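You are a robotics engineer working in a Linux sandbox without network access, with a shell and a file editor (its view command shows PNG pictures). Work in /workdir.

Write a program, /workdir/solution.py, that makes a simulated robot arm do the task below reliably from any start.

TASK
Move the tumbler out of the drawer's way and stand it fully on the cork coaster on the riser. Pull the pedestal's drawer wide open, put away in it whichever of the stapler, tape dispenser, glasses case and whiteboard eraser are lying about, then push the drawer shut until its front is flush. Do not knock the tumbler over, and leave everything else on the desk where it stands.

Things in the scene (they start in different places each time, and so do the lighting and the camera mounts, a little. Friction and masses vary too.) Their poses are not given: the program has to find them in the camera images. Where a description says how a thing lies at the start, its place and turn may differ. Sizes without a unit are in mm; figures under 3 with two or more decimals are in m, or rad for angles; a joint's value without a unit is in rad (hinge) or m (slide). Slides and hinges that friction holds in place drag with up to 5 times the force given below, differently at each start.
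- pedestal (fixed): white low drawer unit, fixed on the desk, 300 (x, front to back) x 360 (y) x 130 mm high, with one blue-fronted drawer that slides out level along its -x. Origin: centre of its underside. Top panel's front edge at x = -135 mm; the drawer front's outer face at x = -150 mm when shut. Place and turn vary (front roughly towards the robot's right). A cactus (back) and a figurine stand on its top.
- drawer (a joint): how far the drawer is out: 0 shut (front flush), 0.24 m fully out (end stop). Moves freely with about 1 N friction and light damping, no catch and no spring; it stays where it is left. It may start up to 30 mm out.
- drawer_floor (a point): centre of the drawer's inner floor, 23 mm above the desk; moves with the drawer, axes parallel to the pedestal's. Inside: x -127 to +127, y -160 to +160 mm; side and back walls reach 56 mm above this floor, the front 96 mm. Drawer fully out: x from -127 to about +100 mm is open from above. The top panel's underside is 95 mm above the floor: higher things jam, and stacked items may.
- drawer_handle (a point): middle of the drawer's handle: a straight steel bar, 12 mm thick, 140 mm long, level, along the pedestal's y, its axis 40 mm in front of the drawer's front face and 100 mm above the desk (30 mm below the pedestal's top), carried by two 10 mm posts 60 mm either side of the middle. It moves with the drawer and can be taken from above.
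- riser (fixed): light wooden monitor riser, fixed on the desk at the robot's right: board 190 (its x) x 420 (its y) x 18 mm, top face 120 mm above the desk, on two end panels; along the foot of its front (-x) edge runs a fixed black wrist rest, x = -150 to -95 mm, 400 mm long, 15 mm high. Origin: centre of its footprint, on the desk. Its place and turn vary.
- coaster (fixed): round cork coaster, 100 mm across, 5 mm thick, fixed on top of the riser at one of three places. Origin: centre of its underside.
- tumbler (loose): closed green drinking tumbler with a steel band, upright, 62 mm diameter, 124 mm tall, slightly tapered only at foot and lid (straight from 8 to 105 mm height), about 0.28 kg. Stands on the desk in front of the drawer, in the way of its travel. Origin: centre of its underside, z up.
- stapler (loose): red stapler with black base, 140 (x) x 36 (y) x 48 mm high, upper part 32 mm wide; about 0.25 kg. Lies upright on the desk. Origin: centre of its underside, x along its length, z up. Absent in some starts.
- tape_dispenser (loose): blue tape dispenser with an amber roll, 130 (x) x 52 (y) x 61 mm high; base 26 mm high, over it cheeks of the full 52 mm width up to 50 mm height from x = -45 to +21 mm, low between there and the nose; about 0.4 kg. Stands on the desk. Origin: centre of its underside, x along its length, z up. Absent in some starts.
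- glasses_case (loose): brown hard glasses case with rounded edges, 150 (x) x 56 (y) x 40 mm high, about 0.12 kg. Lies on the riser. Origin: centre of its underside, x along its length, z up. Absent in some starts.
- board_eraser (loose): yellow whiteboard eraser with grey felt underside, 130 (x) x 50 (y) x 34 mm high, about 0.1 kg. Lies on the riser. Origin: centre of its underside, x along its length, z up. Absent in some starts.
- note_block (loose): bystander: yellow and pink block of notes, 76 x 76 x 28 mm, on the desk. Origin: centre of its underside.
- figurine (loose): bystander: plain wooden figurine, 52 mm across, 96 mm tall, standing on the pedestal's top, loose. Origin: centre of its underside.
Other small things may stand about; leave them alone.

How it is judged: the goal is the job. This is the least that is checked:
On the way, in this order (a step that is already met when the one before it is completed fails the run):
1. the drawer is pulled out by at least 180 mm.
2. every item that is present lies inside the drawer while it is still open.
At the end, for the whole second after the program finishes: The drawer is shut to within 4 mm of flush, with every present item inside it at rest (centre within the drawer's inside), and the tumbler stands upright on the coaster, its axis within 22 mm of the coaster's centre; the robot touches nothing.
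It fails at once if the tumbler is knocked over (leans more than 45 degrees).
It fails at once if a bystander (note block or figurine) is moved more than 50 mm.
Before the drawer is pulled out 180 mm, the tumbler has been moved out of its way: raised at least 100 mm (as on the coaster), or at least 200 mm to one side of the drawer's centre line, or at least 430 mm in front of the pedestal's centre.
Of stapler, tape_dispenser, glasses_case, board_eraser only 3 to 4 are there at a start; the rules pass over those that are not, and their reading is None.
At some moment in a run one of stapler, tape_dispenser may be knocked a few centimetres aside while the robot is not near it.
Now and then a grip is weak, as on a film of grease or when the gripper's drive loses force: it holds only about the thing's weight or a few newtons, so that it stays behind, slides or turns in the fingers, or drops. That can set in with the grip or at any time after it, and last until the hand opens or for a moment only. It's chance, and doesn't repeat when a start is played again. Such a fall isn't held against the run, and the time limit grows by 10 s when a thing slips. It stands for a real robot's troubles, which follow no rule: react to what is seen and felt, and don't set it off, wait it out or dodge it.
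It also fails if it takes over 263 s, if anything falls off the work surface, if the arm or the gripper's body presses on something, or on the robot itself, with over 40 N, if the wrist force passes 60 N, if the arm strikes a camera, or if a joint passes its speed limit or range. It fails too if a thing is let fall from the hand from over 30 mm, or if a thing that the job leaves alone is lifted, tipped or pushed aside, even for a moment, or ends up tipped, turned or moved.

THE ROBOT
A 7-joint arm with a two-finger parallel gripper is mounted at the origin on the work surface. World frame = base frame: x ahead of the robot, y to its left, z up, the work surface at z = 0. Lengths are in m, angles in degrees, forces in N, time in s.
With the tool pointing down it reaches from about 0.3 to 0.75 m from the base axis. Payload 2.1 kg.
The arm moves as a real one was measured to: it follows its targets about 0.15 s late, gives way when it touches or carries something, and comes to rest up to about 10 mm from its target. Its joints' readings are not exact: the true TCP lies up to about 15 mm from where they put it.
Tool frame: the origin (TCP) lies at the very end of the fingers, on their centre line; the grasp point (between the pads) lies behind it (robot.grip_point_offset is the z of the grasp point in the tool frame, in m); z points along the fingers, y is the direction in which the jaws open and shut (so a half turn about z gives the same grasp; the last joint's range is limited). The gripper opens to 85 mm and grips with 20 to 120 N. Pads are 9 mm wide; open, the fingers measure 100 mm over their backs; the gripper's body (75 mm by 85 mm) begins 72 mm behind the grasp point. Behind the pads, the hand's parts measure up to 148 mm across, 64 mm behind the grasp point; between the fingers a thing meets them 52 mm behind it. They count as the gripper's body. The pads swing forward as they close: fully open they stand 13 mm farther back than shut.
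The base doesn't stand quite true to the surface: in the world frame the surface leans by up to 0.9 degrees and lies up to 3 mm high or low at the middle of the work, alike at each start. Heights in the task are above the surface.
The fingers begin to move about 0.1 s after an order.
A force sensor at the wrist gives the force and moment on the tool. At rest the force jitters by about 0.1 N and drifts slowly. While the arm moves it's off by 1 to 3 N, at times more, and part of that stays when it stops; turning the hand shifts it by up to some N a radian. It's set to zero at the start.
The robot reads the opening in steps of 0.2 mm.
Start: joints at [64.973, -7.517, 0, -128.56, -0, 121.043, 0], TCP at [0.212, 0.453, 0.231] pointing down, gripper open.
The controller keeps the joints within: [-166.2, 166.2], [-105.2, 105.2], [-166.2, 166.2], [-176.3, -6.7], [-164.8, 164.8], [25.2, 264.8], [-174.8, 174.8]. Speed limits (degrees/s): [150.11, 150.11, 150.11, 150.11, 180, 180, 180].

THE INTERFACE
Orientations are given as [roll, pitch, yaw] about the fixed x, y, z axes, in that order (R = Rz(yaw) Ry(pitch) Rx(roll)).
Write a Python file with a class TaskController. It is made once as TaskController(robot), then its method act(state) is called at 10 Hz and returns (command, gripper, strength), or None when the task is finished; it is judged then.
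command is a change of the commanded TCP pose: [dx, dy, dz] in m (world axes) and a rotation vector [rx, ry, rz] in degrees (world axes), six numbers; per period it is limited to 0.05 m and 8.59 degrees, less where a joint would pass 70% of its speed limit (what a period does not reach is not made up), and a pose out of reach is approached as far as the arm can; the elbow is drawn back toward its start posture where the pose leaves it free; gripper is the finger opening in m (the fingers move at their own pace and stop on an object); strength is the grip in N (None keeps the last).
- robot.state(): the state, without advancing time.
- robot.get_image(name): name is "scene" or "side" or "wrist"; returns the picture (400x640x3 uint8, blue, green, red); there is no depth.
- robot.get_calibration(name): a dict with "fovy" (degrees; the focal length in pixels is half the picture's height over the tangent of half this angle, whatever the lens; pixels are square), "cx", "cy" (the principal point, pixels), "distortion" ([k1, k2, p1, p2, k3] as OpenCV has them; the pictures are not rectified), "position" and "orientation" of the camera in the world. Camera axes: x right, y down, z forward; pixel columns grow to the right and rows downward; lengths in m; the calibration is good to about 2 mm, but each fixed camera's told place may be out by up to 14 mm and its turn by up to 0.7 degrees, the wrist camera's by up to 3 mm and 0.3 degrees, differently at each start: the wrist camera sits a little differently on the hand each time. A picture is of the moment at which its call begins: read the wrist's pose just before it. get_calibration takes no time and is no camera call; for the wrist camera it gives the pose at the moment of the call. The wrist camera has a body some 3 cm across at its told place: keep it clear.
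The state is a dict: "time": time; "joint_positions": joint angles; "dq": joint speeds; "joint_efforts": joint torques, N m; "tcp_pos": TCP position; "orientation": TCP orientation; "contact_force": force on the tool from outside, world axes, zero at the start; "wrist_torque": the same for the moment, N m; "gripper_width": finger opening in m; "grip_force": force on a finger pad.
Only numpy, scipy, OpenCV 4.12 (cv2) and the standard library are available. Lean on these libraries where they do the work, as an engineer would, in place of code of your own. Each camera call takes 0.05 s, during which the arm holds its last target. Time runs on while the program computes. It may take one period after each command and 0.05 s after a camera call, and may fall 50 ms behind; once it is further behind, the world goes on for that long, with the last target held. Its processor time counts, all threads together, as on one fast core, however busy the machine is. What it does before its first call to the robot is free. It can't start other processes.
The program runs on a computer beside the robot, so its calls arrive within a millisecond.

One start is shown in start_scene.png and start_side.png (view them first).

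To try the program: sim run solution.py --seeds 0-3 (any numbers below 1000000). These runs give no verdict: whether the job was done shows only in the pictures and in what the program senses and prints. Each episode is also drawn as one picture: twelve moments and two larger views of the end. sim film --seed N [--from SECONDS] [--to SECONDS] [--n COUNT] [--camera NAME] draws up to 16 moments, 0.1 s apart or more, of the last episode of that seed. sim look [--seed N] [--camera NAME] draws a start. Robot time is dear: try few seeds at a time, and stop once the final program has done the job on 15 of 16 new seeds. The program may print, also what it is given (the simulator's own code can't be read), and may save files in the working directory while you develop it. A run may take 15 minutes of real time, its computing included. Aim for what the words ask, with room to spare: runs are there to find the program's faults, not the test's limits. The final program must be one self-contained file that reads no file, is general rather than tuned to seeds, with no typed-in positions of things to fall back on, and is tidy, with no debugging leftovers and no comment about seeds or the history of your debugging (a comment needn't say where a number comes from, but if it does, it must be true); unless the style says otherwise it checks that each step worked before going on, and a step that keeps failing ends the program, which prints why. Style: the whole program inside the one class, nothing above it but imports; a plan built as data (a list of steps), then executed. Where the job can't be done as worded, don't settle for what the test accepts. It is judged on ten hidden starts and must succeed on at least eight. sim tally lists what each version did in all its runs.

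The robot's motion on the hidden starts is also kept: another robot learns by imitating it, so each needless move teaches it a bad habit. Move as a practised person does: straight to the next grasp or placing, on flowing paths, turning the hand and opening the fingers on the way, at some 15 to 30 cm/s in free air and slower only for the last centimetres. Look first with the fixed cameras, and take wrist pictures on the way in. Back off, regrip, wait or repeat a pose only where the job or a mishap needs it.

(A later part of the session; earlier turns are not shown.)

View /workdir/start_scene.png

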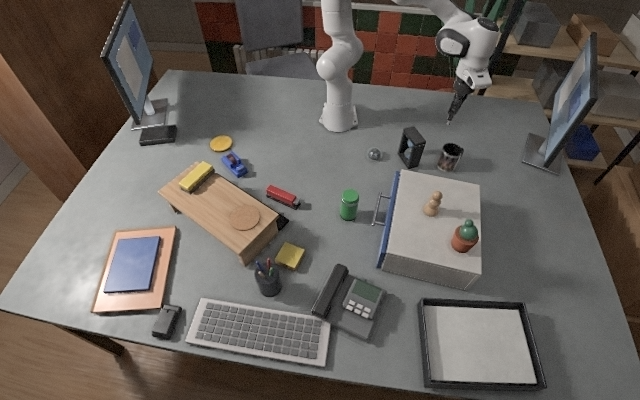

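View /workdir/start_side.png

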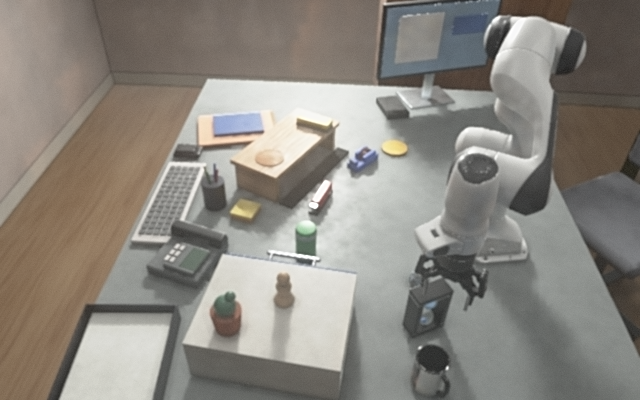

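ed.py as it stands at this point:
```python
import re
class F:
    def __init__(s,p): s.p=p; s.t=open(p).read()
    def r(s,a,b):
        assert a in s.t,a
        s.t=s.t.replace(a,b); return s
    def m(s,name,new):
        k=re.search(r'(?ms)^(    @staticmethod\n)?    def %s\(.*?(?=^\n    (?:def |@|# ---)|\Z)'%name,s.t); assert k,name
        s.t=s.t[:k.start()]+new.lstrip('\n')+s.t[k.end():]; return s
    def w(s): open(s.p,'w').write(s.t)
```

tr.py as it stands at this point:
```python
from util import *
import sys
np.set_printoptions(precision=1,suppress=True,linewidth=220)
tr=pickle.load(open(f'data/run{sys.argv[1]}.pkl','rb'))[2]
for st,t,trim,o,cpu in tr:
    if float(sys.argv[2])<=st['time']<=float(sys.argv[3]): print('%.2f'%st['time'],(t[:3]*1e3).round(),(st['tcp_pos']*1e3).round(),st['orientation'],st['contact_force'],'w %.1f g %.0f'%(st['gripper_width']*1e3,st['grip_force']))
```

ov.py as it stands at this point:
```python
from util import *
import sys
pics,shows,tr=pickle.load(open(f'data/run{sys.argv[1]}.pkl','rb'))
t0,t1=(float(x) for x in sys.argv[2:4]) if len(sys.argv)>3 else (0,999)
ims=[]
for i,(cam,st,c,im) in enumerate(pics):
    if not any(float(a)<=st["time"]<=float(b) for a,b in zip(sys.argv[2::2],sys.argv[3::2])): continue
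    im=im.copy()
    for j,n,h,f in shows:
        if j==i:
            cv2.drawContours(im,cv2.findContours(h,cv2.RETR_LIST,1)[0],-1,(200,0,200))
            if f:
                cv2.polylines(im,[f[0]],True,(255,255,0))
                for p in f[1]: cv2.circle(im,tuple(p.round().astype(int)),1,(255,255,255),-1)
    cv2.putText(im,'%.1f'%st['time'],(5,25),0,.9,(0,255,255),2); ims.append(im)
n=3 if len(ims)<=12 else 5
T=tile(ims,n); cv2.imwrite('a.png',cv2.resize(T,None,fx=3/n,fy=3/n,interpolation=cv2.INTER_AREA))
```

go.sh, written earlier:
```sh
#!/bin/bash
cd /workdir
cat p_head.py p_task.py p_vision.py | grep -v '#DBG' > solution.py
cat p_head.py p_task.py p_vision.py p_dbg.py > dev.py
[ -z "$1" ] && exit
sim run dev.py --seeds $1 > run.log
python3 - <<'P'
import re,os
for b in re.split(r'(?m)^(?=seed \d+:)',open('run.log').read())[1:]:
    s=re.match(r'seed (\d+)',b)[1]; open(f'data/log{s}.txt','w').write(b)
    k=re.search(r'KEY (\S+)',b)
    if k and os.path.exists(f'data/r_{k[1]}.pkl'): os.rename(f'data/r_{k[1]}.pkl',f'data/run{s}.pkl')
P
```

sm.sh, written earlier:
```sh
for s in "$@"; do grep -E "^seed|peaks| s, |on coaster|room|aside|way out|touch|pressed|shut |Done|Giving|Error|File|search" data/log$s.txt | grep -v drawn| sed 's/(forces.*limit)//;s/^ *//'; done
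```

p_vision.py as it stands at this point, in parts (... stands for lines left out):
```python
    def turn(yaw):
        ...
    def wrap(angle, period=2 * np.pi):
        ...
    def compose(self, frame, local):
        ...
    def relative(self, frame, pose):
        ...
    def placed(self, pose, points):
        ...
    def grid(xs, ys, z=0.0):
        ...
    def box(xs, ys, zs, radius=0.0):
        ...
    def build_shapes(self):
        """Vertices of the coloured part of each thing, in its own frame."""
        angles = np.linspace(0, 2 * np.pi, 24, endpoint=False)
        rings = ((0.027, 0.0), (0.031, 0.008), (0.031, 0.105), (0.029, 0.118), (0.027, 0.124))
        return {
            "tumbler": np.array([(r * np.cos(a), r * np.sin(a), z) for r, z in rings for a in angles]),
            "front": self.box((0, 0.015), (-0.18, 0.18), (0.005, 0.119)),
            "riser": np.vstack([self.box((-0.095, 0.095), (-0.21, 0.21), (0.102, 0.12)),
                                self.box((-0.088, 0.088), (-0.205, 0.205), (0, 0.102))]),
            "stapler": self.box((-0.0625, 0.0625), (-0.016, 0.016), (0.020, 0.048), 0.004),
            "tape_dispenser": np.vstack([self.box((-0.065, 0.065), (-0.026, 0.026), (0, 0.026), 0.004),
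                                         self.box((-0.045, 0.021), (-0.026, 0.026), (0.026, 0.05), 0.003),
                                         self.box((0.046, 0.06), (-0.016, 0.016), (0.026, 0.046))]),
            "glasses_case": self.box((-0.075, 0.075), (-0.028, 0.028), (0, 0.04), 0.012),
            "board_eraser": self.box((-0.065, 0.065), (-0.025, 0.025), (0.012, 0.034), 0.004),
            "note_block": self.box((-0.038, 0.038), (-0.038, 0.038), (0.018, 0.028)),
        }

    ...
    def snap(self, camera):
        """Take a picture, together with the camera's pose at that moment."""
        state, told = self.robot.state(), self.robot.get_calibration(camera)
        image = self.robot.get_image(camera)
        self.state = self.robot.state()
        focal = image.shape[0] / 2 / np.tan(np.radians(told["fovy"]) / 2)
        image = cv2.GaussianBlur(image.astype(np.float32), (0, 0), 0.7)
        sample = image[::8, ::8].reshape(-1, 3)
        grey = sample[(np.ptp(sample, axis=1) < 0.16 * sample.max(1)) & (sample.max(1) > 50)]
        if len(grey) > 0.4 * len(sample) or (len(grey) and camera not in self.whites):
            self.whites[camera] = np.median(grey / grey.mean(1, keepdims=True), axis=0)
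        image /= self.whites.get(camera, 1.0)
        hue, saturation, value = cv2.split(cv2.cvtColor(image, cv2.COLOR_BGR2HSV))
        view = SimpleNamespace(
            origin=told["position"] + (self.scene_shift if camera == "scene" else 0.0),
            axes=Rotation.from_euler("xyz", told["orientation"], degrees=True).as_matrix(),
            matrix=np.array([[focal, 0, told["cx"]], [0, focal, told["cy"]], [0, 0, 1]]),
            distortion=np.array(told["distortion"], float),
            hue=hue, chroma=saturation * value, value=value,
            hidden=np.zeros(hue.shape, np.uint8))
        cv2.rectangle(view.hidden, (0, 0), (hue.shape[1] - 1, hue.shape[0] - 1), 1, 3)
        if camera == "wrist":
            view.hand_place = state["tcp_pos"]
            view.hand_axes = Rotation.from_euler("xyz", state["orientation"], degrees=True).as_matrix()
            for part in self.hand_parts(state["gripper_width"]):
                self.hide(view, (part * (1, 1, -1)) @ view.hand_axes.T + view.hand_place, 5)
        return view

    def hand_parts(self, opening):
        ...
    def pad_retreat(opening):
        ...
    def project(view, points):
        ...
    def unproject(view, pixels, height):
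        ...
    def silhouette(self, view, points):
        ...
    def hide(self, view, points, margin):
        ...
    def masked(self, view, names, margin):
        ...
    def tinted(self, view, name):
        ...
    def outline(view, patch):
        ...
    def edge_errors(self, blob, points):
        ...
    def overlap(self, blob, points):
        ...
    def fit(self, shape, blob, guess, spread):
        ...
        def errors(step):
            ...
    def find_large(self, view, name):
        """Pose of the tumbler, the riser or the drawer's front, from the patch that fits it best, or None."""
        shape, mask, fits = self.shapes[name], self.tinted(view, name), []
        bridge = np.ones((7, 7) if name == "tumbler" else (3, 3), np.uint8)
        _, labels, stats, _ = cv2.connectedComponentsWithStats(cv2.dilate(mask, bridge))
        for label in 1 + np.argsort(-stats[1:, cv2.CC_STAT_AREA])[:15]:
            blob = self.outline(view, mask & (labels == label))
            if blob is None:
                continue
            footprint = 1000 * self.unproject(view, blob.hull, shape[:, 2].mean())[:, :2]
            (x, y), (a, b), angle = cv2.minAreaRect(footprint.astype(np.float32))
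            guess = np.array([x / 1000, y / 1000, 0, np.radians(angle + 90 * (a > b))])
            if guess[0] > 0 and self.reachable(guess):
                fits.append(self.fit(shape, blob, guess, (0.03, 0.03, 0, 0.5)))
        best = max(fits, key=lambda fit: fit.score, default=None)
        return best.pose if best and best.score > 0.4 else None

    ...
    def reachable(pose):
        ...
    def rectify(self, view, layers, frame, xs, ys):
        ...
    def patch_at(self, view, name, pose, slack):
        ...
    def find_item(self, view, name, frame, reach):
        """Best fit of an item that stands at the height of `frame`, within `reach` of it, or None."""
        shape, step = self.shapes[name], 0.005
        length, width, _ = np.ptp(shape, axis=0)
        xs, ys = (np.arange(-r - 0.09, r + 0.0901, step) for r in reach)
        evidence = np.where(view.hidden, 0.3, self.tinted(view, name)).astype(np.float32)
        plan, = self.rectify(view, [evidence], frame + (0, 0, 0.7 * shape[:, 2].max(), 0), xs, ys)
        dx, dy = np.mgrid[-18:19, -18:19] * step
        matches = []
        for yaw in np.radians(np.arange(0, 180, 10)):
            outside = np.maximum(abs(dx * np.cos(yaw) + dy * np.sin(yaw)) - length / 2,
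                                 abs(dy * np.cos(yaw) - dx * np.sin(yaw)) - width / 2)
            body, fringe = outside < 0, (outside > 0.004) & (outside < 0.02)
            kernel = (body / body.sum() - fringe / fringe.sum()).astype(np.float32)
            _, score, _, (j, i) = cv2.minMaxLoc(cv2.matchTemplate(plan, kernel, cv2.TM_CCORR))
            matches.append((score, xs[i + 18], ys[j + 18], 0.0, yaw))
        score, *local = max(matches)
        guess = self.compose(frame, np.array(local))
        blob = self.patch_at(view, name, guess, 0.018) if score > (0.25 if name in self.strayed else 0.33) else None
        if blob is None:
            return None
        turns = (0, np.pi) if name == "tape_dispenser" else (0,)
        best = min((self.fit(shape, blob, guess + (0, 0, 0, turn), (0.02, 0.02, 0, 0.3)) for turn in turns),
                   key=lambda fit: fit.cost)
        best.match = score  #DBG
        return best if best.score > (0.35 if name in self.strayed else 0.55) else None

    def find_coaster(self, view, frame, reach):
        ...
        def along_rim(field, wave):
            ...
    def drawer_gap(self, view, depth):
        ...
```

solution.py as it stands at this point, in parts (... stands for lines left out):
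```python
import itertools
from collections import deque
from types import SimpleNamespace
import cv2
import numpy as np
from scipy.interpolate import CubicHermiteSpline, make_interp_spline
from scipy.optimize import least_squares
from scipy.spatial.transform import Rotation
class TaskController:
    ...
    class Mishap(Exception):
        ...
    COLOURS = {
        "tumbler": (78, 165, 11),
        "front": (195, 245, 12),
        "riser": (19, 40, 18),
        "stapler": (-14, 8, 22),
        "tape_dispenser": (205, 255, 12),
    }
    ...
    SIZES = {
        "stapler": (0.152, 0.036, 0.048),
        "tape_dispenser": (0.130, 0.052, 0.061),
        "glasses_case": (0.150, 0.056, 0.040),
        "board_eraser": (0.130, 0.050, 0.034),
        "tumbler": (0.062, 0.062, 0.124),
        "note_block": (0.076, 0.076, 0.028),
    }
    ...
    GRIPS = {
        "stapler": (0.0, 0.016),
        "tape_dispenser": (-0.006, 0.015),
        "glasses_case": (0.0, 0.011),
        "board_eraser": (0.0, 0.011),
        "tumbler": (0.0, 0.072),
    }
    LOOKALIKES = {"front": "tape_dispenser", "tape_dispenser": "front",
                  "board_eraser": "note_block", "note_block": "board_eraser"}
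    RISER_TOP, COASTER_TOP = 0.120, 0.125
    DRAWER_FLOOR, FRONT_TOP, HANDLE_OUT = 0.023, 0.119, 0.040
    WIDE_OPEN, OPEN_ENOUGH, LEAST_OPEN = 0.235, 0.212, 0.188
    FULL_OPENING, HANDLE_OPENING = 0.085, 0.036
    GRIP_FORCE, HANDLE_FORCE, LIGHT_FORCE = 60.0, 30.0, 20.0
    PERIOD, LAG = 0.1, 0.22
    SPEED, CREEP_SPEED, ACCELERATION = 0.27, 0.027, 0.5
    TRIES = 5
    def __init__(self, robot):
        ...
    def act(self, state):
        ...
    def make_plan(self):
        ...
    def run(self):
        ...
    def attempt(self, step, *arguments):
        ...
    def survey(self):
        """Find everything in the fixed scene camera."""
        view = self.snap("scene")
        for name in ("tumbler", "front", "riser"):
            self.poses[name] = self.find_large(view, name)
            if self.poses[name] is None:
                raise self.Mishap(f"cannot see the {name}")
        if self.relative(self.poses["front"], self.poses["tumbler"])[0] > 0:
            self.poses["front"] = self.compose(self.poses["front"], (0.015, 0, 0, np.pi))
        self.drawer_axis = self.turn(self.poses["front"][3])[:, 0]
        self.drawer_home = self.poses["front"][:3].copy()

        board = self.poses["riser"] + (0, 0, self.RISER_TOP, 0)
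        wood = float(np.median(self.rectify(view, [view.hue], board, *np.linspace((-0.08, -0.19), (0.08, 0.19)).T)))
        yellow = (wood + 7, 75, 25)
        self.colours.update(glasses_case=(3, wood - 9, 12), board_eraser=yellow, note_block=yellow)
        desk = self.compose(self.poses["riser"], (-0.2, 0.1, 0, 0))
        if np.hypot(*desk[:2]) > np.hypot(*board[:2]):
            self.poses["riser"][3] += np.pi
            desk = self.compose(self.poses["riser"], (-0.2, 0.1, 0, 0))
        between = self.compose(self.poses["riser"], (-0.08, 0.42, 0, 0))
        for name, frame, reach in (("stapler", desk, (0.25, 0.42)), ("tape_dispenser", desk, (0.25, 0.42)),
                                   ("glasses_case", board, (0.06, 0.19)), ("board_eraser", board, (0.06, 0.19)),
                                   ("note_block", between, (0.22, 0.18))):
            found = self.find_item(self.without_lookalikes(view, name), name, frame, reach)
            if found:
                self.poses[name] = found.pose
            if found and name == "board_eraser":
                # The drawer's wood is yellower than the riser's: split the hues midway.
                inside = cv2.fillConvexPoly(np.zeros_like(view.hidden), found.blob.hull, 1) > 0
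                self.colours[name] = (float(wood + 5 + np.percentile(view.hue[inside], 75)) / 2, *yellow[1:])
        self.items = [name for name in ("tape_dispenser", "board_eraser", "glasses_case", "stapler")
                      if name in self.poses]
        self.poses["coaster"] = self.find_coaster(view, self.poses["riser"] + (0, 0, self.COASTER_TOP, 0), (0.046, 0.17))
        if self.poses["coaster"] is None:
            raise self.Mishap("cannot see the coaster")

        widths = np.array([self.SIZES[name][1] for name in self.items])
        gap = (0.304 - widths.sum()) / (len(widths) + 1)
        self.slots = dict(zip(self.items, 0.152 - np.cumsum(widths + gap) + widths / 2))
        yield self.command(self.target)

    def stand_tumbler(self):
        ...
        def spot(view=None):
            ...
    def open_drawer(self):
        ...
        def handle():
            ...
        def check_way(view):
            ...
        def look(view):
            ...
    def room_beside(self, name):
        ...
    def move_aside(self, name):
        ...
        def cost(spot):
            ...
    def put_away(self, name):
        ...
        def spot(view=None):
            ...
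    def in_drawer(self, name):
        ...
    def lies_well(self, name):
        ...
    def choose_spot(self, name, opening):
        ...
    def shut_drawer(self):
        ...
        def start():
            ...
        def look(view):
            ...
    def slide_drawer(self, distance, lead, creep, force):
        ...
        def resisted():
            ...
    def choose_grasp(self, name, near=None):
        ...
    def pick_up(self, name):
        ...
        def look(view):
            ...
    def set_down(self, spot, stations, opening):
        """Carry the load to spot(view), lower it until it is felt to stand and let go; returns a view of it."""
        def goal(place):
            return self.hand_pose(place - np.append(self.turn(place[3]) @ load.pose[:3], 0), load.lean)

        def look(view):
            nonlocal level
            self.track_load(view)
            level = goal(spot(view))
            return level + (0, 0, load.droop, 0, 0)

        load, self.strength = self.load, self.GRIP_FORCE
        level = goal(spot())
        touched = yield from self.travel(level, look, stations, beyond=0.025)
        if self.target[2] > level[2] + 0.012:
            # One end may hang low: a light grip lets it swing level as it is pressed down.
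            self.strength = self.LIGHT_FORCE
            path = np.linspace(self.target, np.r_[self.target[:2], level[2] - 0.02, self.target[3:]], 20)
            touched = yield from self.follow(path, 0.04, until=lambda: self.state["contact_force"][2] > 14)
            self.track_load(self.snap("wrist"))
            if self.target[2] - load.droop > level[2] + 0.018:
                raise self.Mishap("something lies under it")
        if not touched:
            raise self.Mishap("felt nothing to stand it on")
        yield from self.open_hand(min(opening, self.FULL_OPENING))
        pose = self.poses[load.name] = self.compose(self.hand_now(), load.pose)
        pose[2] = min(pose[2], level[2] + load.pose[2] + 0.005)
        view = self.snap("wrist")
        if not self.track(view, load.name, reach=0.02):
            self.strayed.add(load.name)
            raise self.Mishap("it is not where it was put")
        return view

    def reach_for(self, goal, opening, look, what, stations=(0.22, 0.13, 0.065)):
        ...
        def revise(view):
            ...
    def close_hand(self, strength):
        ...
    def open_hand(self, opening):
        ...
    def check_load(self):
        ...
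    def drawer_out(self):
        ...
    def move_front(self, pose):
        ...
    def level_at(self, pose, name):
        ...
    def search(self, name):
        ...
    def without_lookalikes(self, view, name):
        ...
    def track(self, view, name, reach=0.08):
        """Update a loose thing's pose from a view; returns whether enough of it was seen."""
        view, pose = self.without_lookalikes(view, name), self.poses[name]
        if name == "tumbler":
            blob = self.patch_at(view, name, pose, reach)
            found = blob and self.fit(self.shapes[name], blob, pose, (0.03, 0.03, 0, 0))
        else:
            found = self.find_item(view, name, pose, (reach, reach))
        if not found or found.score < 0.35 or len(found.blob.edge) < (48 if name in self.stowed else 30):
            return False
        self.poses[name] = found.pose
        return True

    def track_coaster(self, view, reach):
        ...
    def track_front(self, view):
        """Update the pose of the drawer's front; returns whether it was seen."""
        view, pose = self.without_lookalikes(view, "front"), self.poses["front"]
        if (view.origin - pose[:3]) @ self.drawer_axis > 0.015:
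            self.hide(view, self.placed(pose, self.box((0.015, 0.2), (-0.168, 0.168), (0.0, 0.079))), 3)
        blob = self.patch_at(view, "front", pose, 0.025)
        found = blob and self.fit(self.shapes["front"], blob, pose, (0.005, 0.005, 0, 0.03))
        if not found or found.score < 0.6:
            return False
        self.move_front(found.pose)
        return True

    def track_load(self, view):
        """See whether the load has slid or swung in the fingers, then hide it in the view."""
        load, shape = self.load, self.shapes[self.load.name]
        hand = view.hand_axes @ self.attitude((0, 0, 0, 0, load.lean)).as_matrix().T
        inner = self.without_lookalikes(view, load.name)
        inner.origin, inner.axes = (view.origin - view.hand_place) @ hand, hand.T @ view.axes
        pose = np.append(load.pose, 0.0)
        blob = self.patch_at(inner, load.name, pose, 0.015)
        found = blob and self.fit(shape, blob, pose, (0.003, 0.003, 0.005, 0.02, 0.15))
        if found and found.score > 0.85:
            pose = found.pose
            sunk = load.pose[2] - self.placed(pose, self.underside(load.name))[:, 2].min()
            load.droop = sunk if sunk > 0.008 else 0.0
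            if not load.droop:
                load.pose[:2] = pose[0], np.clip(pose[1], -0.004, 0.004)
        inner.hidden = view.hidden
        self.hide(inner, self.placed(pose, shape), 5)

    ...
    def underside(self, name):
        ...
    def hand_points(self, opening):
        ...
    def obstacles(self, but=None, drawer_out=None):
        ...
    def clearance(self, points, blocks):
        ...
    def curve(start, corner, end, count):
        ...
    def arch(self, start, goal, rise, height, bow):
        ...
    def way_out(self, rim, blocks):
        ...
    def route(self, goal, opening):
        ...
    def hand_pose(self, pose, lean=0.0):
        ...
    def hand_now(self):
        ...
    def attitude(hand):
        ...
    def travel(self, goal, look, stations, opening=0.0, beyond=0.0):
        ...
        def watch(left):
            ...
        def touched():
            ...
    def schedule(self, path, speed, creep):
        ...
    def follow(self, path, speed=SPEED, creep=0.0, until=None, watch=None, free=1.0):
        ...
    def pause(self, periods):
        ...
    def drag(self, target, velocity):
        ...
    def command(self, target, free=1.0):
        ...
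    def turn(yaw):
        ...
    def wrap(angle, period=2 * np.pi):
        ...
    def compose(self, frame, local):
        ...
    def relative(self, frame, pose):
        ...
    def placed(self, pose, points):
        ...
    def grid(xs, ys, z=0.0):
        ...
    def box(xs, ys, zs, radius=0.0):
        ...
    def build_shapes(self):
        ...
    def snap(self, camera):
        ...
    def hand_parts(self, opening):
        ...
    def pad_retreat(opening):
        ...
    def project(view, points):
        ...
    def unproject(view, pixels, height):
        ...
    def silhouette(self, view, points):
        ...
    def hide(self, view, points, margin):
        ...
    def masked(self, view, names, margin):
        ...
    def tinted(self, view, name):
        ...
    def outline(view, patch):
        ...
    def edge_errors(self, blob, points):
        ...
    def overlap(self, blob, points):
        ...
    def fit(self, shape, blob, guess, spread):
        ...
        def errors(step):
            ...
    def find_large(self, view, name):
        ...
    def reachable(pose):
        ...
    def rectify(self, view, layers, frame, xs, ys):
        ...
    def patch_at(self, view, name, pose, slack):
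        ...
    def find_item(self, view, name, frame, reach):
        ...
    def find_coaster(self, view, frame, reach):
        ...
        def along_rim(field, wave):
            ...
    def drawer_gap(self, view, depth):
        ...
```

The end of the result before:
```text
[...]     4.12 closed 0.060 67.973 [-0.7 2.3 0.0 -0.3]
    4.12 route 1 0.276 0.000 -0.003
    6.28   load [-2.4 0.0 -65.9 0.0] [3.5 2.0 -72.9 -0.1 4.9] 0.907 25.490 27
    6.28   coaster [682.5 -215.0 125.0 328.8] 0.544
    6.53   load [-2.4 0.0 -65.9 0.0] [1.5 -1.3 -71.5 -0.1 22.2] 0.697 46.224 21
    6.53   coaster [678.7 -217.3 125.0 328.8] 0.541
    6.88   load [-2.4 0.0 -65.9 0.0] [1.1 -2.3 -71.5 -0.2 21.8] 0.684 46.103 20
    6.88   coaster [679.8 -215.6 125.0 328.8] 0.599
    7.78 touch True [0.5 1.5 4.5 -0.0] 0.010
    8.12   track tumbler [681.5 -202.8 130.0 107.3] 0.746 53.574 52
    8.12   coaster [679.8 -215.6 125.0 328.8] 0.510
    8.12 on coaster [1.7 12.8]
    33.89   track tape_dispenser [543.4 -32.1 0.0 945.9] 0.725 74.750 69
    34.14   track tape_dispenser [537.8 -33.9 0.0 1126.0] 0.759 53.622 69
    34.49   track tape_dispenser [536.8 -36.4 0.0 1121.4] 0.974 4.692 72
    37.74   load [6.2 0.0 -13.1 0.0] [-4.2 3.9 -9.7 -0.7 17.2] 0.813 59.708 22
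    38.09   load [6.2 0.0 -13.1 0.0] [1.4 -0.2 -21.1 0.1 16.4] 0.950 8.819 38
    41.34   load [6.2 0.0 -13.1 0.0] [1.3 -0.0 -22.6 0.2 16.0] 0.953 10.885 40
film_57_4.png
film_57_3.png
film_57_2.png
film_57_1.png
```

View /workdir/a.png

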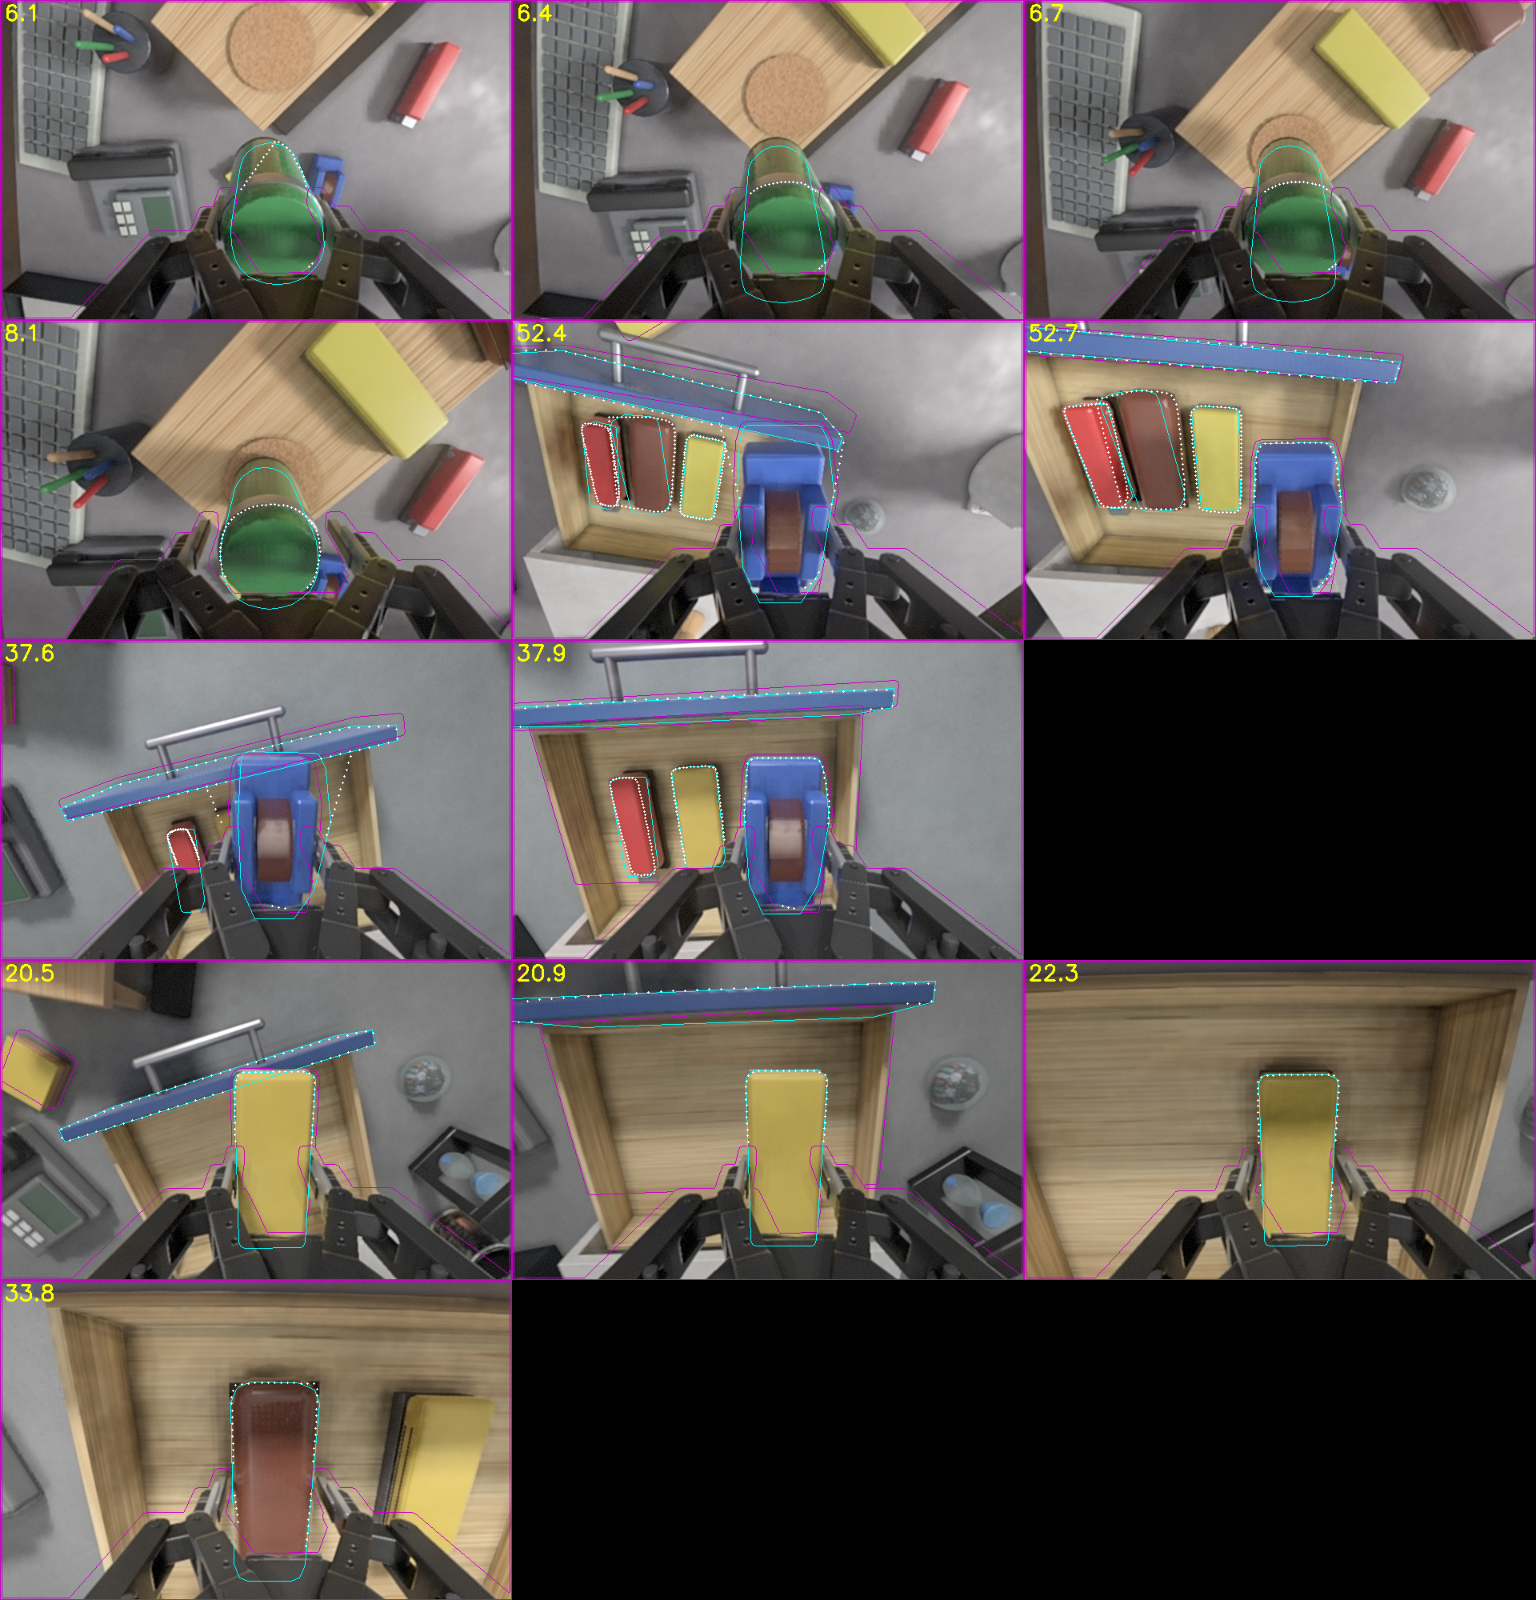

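```bash
cd /workdir; python3 - <<'E'
from ed import F
v=F('p_vision.py')
v.m('fit','''
    def fit(self, name, blob, guess, spread):
        """Pose near `guess` at which a thing's silhouette matches a patch, and how well it does."""
        def errors(step):
            distances = [self.edge_errors(blob, self.placed(guess + step * spread, shape)) for shape in shapes]
            pixels = np.maximum(distances[0], 0) + np.minimum(distances[-1], 0)
            return np.r_[0.5 * pixels / (1 + pixels ** 2) ** 0.25, step]

        shapes = [self.shapes[name]]
        if name == "tumbler" and blob.view.camera == "wrist":
            # From above its glossy side mirrors the surroundings: only the lid is sure to look green.
            shapes.append(shapes[0][shapes[0][:, 2] > 0.1])
        result = least_squares(errors, np.zeros(len(guess)), max_nfev=12, ftol=1e-3)
        pose = guess + result.x * spread
        return SimpleNamespace(pose=pose, cost=result.cost, blob=blob,
                               score=max(self.overlap(blob, self.placed(pose, shape)) for shape in shapes))
''')
v.r("self.fit(shape,","self.fit(name,").r("            origin=told","            camera=camera,\n            origin=told")
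v.r("(0.031, 0.105), (0.029, 0.118), (0.027, 0.124)","(0.031, 0.105), (0.030, 0.118), (0.028, 0.124)")
v.w()
t=F('p_task.py')
t.r("self.fit(self.shapes[name],","self.fit(name,").r('self.fit(self.shapes["front"],','self.fit("front",').r("self.fit(shape, blob, pose, (0.003","self.fit(load.name, blob, pose, (0.003")
t.r('''        pose = np.append(load.pose, 0.0)
''','''        inner.hidden[int(0.75 * len(inner.hidden)):] = 1  # in the palm's shadow
        pose = np.append(load.pose, 0.0)
''').r("sunk > 0.008","sunk > 0.012")
t.r('''        self.poses[name] = found.pose
        return True
''','''        # An item's place in the drawer is known best from its release, unless it has plainly moved since.
        if name not in self.stowed or (found.score > 0.7 and np.linalg.norm((found.pose - pose)[:2]) > 0.014):
            self.poses[name] = found.pose
        return True
''')
t.r('''        if self.target[2] > level[2] + 0.012:
            # One end may hang low: a light grip lets it swing level as it is pressed down.
            self.strength = self.LIGHT_FORCE
            path = np.linspace(self.target, np.r_[self.target[:2], level[2] - 0.02, self.target[3:]], 20)
            touched = yield from self.follow(path, 0.04, until=lambda: self.state["contact_force"][2] > 14)
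''','''        if not touched or self.target[2] > level[2] + 0.014:
            # One end may hang low: a light grip lets it swing level as it is pressed down.
            self.strength = self.LIGHT_FORCE if touched else self.GRIP_FORCE
            path = np.linspace(self.target, np.r_[self.target[:2], level[2] - 0.04, self.target[3:]], 20)
            touched = yield from self.follow(path, 0.035, until=lambda: self.state["contact_force"][2] > 12)
''')
t.w()
E
./go.sh 9,15,16,22,29,37; bash sm.sh 9 15 16 22 29 37
```

```text
seed 9: ran (56.23 s, 0.23 s of it while the program computed)
peaks : {'wrist_N': 15.77, 'joint_speed': 0.49}
4.9 s, stand_tumbler: the tumbler slipped from the fingers
5.47 search wrist 0.000 [593.8 32.1 0.0 148.5] 0.960
11.27 touch True [2.0 -1.0 6.6 -0.2] 0.000
11.62 on coaster [-1.0 4.8]
11.72 aside tape_dispenser [500.6 -124.1 0.0 420.8] [460.6 -204.1 0.0 386.5] 0.094
17.78 touch True [-0.8 0.2 1.3 -0.5] 0.000
21.58 room 0.282 0.235 True
31.73 touch True [-0.3 -1.6 -0.2 -0.0] 0.000
40.63 touch True [-1.4 -0.9 -1.8 -0.4] 0.000
47.93 touch True [-1.1 0.1 2.1 0.7] 0.000
54.88 shut True 0.003 0.000
Done: the tumbler is on the coaster and the drawer is shut on tape_dispenser, glasses_case, stapler
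seed 15: ran (64.2 s, 0.3 s of it while the program computed)
peaks : {'wrist_N': 27.13, 'joint_speed': 0.51}
7.97 touch True [1.5 -0.7 5.9 -0.4] 0.000
8.32 on coaster [6.9 4.1]
8.43 aside stapler [443.5 -30.5 0.0 413.3] [363.5 -110.5 0.0 447.7] 0.117
14.71 touch True [0.8 0.2 0.4 0.2] 0.000
18.71 room 0.279 0.235 True
31.06 touch True [-1.0 -0.4 -1.1 0.2] 0.000
39.76 touch True [-1.0 0.1 -0.2 0.1] 0.000
48.76 touch True [0.2 0.7 -4.6 0.1] 0.000
55.76 touch True [-0.4 0.4 -0.1 -0.3] 0.000
62.81 shut True -0.000 0.000
Done: the tumbler is on the coaster and the drawer is shut on tape_dispenser, board_eraser, glasses_case, stapler
seed 16: ran (39.38 s, 0.48 s of it while the program computed)
peaks : {'wrist_N': 21.78, 'joint_speed': 0.63}
7.08 touch True [2.8 -1.1 5.5 -0.1] 0.000
7.42 on coaster [2.5 2.8]
7.53 aside stapler [505.4 -84.6 0.0 423.4] [505.4 35.4 0.0 423.4] 0.120
13.30 touch True [-0.0 0.5 -1.2 0.0] 0.000
16.0 s, open_drawer: the stapler is in the drawer's way
16.50 aside stapler [499.0 31.5 -1.6 59.3] [499.0 71.5 -1.6 24.9] 0.054
19.33 way out [-0.0 -32.0 0.0]
20.88 touch True [-2.2 0.3 27.5 -1.0] 0.000
20.93 pressed True [-1.1 -1.3 23.4 -1.1] 0.000
20.9 s, open_drawer: something lies under it
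21.43 aside stapler [469.8 67.0 -1.6 196.9] [509.8 67.0 -1.6 196.9] 0.040
21.43 way out [-0.0 -40.0 0.0]
23.24 touch True [-0.3 -2.5 14.5 -0.4] 0.000
24.19 pressed True [1.0 -8.8 -0.6 -0.5] 0.000
26.6 s, open_drawer: the stapler is in the drawer's way
27.09 aside stapler [491.0 54.3 -3.4 13.4] [491.0 54.3 -3.4 13.4] 0.000
31.77 touch True [0.4 0.2 -0.5 0.3] 0.000
34.2 s, open_drawer: the stapler is in the drawer's way
34.67 aside stapler [476.5 52.4 -4.0 12.9] [476.5 52.4 -4.0 12.9] 0.024
37.7 s, open_drawer: the stapler slipped from the fingers
Giving up: open_drawer failed 5 times, for the reasons above
seed 22: ran (63.4 s, 0.3 s of it while the program computed)
peaks : {'wrist_N': 18.23, 'joint_speed': 0.49}
7.97 touch True [1.6 -1.0 5.7 -0.4] 0.000
8.32 on coaster [1.4 3.0]
8.42 aside tape_dispenser [471.0 -52.0 0.0 407.9] [351.0 -132.0 0.0 407.9] 0.144
14.68 touch True [0.2 -0.3 0.1 -0.1] 0.000
18.48 room 0.280 0.235 True
31.13 touch True [-1.1 -0.0 -1.8 0.2] 0.000
40.03 touch True [-0.2 0.1 0.7 0.2] 0.000
47.63 touch True [-0.4 -0.4 -2.1 0.1] 0.000
54.93 touch True [-0.5 0.2 -1.9 0.0] 0.000
61.98 shut True 0.000 0.000
Done: the tumbler is on the coaster and the drawer is shut on tape_dispenser, board_eraser, glasses_case, stapler
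seed 29: ran (58.11 s, 0.21 s of it while the program computed)
peaks : {'wrist_N': 16.84, 'joint_speed': 0.56}
7.50 touch True [1.7 0.8 3.7 0.1] 0.000
7.85 on coaster [-0.7 6.8]
12.15 room 0.245 0.225 True
23.80 touch True [-0.7 0.3 -3.3 0.4] 0.000
34.60 touch True [-0.3 0.9 -10.1 0.1] 0.000
43.00 touch True [-0.2 1.4 -4.4 0.1] 0.000
49.80 touch True [-0.6 1.6 -2.1 -0.3] 0.000
56.75 shut True 0.000 0.000
Done: the tumbler is on the coaster and the drawer is shut on tape_dispenser, board_eraser, glasses_case, stapler
seed 37: ran (59.41 s, 0.21 s of it while the program computed)
peaks : {'wrist_N': 21.22, 'joint_speed': 0.41}
7.78 touch True [0.5 2.5 4.7 -0.4] 0.000
8.13 on coaster [3.7 7.0]
8.23 aside tape_dispenser [433.4 -102.6 0.0 412.2] [313.4 -142.6 0.0 377.8] 0.130
14.41 touch True [0.6 0.4 3.3 -0.0] 0.000
18.21 room 0.248 0.228 True
27.86 touch True [-0.1 -1.9 0.6 0.7] 0.000
35.76 touch True [-1.0 -0.6 0.5 0.4] 0.000
43.76 touch True [-1.4 -2.0 -1.5 -0.2] 0.000
51.16 touch True [-1.9 0.6 2.5 0.4] 0.000
58.11 shut True -0.000 0.000
Done: the tumbler is on the coaster and the drawer is shut on tape_dispenser, board_eraser, glasses_case, stapler
```

```bash
cd /workdir; awk '$1>23.9 && $1<35' data/log29.txt; python3 tr.py 29 27.3 30;  python3 tr.py 9 3.8 5.3; python3 ov.py 29 26 35
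```

View /workdir/a.png

```text
    24.05   track glasses_case [580.5 113.0 18.5 89.1] 0.985 3.077 50
    24.05 in drawer [131.6 -42.6 18.5 1.3] -0.044
    24.05 STEP put_away board_eraser
    24.05 route 10 0.291 0.000 -0.003
    27.40   track board_eraser [524.4 -466.4 124.1 158.3] 0.917 12.982 72
    27.40    grasp [524.4 -466.4 131.4 -21.7 0.0] 0.080 0.023
    27.65   track board_eraser [521.5 -463.9 124.1 158.8] 0.918 12.268 63
    27.65    grasp [521.5 -463.9 131.4 -21.3 0.0] 0.080 0.023
    28.00   track board_eraser [520.9 -459.1 124.1 158.9] 0.947 10.263 72
    28.00    grasp [520.9 -459.1 131.4 -21.1 0.0] 0.080 0.023
    29.20 closed 0.048 65.009 [-0.8 2.7 1.0 0.4]
    29.20    spot [-0.0 0.0 0.0] 0.008 0.225
    29.20 route 19 0.305 0.000 -0.003
    32.75   load [1.7 0.0 -8.4 180.0] [-1.0 -0.1 -1.5 180.5 -2.2] 0.994 2.133 40
    32.75   front [535.5 -14.9 0.0 87.4] 0.946 2.628 42
    32.75   track glasses_case [585.9 111.5 18.5 90.9] 0.959 3.741 50
    32.75    spot [-0.0 0.0 0.0] 0.008 0.223
    33.10   load [-1.0 -0.1 -8.4 180.0] [-1.3 -0.3 -1.2 180.4 -2.8] 0.990 2.312 40
    33.10   front [534.5 -14.5 0.0 87.6] 0.942 6.766 44
    33.10   track glasses_case [585.2 113.2 18.5 91.2] 0.929 12.334 62
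    33.10    spot [-0.0 0.0 0.0] 0.008 0.222
    34.60 touch True [-0.3 0.9 -10.1 0.1] 0.000
    34.85   track board_eraser [507.5 120.0 11.1 268.7] 0.914 17.095 43
    34.85 in drawer [133.2 32.7 11.1 -178.9] 0.031
    34.85 STEP put_away tape_dispenser
    34.85 route 7 0.146 0.000 -0.003
27.40 [ 523. -443.  254.] [ 526. -391.  283.] [179.3  -0.2  -8. ] [ 1.4 -5.7 -0.4] w 79.9 g 0
27.50 [ 523. -460.  218.] [ 525. -410.  274.] [179.4  -0.1 -12.3] [ 0.8 -5.2  0.3] w 79.9 g 0
27.65 [ 523. -463.  196.] [ 520. -444.  249.] [179.7   0.7 -18.1] [-0.9 -7.5  1. ] w 79.9 g 0
27.75 [ 522. -463.  180.] [ 520. -459.  224.] [179.8   0.8 -20.4] [-1.1 -6.6  1. ] w 79.9 g 0
27.85 [ 522. -464.  161.] [ 521. -467.  193.] [179.5   1.  -21.4] [-0.6 -7.2 -1.9] w 79.9 g 0
28.00 [ 521. -462.  152.] [ 524. -464.  164.] [179.4   1.  -21.4] [-0.5 -6.4 -2.2] w 79.9 g 0
28.10 [ 521. -461.  145.] [ 525. -463.  159.] [179.5   0.8 -21.3] [-0.3 -6.6  0.3] w 79.9 g 0
28.20 [ 521. -460.  140.] [ 524. -462.  154.] [179.7   0.7 -21.4] [-0.3 -6.4  1. ] w 79.9 g 0
28.30 [ 521. -460.  136.] [ 522. -460.  146.] [179.9   0.7 -21.5] [-0.8 -6.3  0. ] w 79.9 g 0
28.40 [ 521. -459.  133.] [ 521. -458.  139.] [-179.8    0.7  -21.5] [-0.6 -6.  -0.2] w 79.9 g 0
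28.50 [ 521. -459.  132.] [ 521. -456.  135.] [-179.5    0.6  -21.4] [-0.1 -6.1 -0.3] w 79.9 g 0
28.60 [ 521. -459.  131.] [ 522. -455.  132.] [-179.4    0.4  -21.4] [-0.4 -5.7  0.1] w 79.9 g 0
28.70 [ 521. -459.  131.] [ 522. -456.  131.] [-179.4    0.3  -21.3] [-0.3 -5.5  0.1] w 79.9 g 0
28.80 [ 521. -459.  131.] [ 522. -456.  131.] [-179.5    0.3  -21.2] [ 0.  -5.9 -0.1] w 79.9 g 0
28.90 [ 521. -459.  131.] [ 521. -457.  131.] [-179.6    0.3  -21.1] [-0.7 -5.9 -0.2] w 66.6 g 0
29.00 [ 521. -459.  131.] [ 520. -457.  131.] [-179.6    0.3  -21. ] [-0.4 -5.9  0.1] w 51.6 g 0
29.10 [ 521. -459.  131.] [ 521. -457.  134.] [-179.7    0.1  -20.8] [-0.4 -6.2 -0.2] w 47.9 g 65
29.20 [ 521. -459.  134.] [ 520. -456.  132.] [-179.6    0.2  -20.7] [-0.8 -6.1 -0.8] w 47.9 g 65
29.30 [ 521. -459.  141.] [ 520. -457.  132.] [-179.6    0.2  -20.6] [-0.3 -6.5 -0.6] w 48.7 g 39
29.40 [ 521. -459.  154.] [ 520. -457.  133.] [-179.6    0.2  -20.7] [-0.3 -6.3 -1.7] w 49.0 g 31
29.50 [ 521. -459.  171.] [ 520. -457.  136.] [-179.8   -0.1  -20.8] [-0.2 -6.1 -2.3] w 49.0 g 30
29.60 [ 521. -459.  194.] [ 522. -459.  147.] [179.9  -0.7 -20.8] [ 0.3 -7.  -3. ] w 49.0 g 30
29.70 [ 521. -459.  220.] [ 522. -458.  166.] [179.8  -1.  -20.8] [-0.5 -5.  -1.9] w 49.0 g 30
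29.80 [ 521. -456.  247.] [ 521. -456.  192.] [179.9  -0.9 -20.8] [-1.5 -7.  -1.1] w 49.0 g 30
29.90 [ 521. -444.  270.] [ 520. -454.  222.] [-179.9   -0.7  -20.8] [-0.9 -6.6  0.8] w 49.0 g 30
30.00 [ 520. -426.  286.] [ 518. -451.  250.] [-179.8   -0.7  -20.5] [-2.  -5.1  0.2] w 49.0 g 30
3.82 [592.  30.  66.] [590.  31.  67.] [-179.5    0.    79.6] [ 0.3  0.4 -0.6] w 84.9 g 0
3.92 [592.  30.  66.] [590.  31.  66.] [-179.5   -0.2   79.5] [ 0.1  0.1 -0.2] w 84.9 g 0
4.02 [592.  30.  66.] [590.  31.  66.] [-179.5   -0.4   79.4] [ 0.2  0.6 -0.5] w 71.6 g 0
4.12 [592.  30.  66.] [593.  32.  68.] [-179.9   -0.7   79.4] [ 0.9  0.6 -0.4] w 60.5 g 69
4.22 [592.  30.  68.] [591.  32.  67.] [-179.7   -0.7   79.5] [-2.6  1.7  9.9] w 60.5 g 71
4.32 [592.  30.  76.] [592.  32.  67.] [-179.8   -0.8   79.7] [-0.7  0.5  3.9] w 60.5 g 68
4.42 [592.  30.  88.] [592.  32.  66.] [-179.8   -0.6   80. ] [ 0.2  1.3 -0.2] w 61.6 g 18
4.52 [592.  30. 106.] [592.  31.  68.] [-180.    -0.4   80.4] [-0.5  0.8 -2.5] w 61.8 g 17
4.62 [592.  30. 128.] [595.  30.  76.] [179.4  -0.3  80.6] [-0.2  0.6 -1.9] w 61.2 g 5
4.72 [592.  30. 154.] [596.  31.  95.] [179.2  -0.3  80.6] [ 1.5 -0.  -2.9] w 60.7 g 15
4.82 [592.  30. 181.] [595.  32. 123.] [179.4  -0.5  80.5] [2.4 0.2 0.6] w 52.0 g 0
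4.92 [592.  30. 181.] [594.  33. 156.] [179.5  -0.8  80.4] [0.7 1.4 1.2] w 28.5 g 0
5.02 [592.  30. 181.] [591.  33. 185.] [179.7  -0.9  80.3] [0.4 0.1 1. ] w 4.3 g 0
5.12 [592.  30. 181.] [591.  32. 198.] [179.1  -1.2  80.3] [-0.4  0.5  3.5] w 17.6 g 0
5.22 [592.  30. 181.] [589.  32. 192.] [179.8  -1.   80.2] [ 0.2  0.2 -0.3] w 32.6 g 0
```

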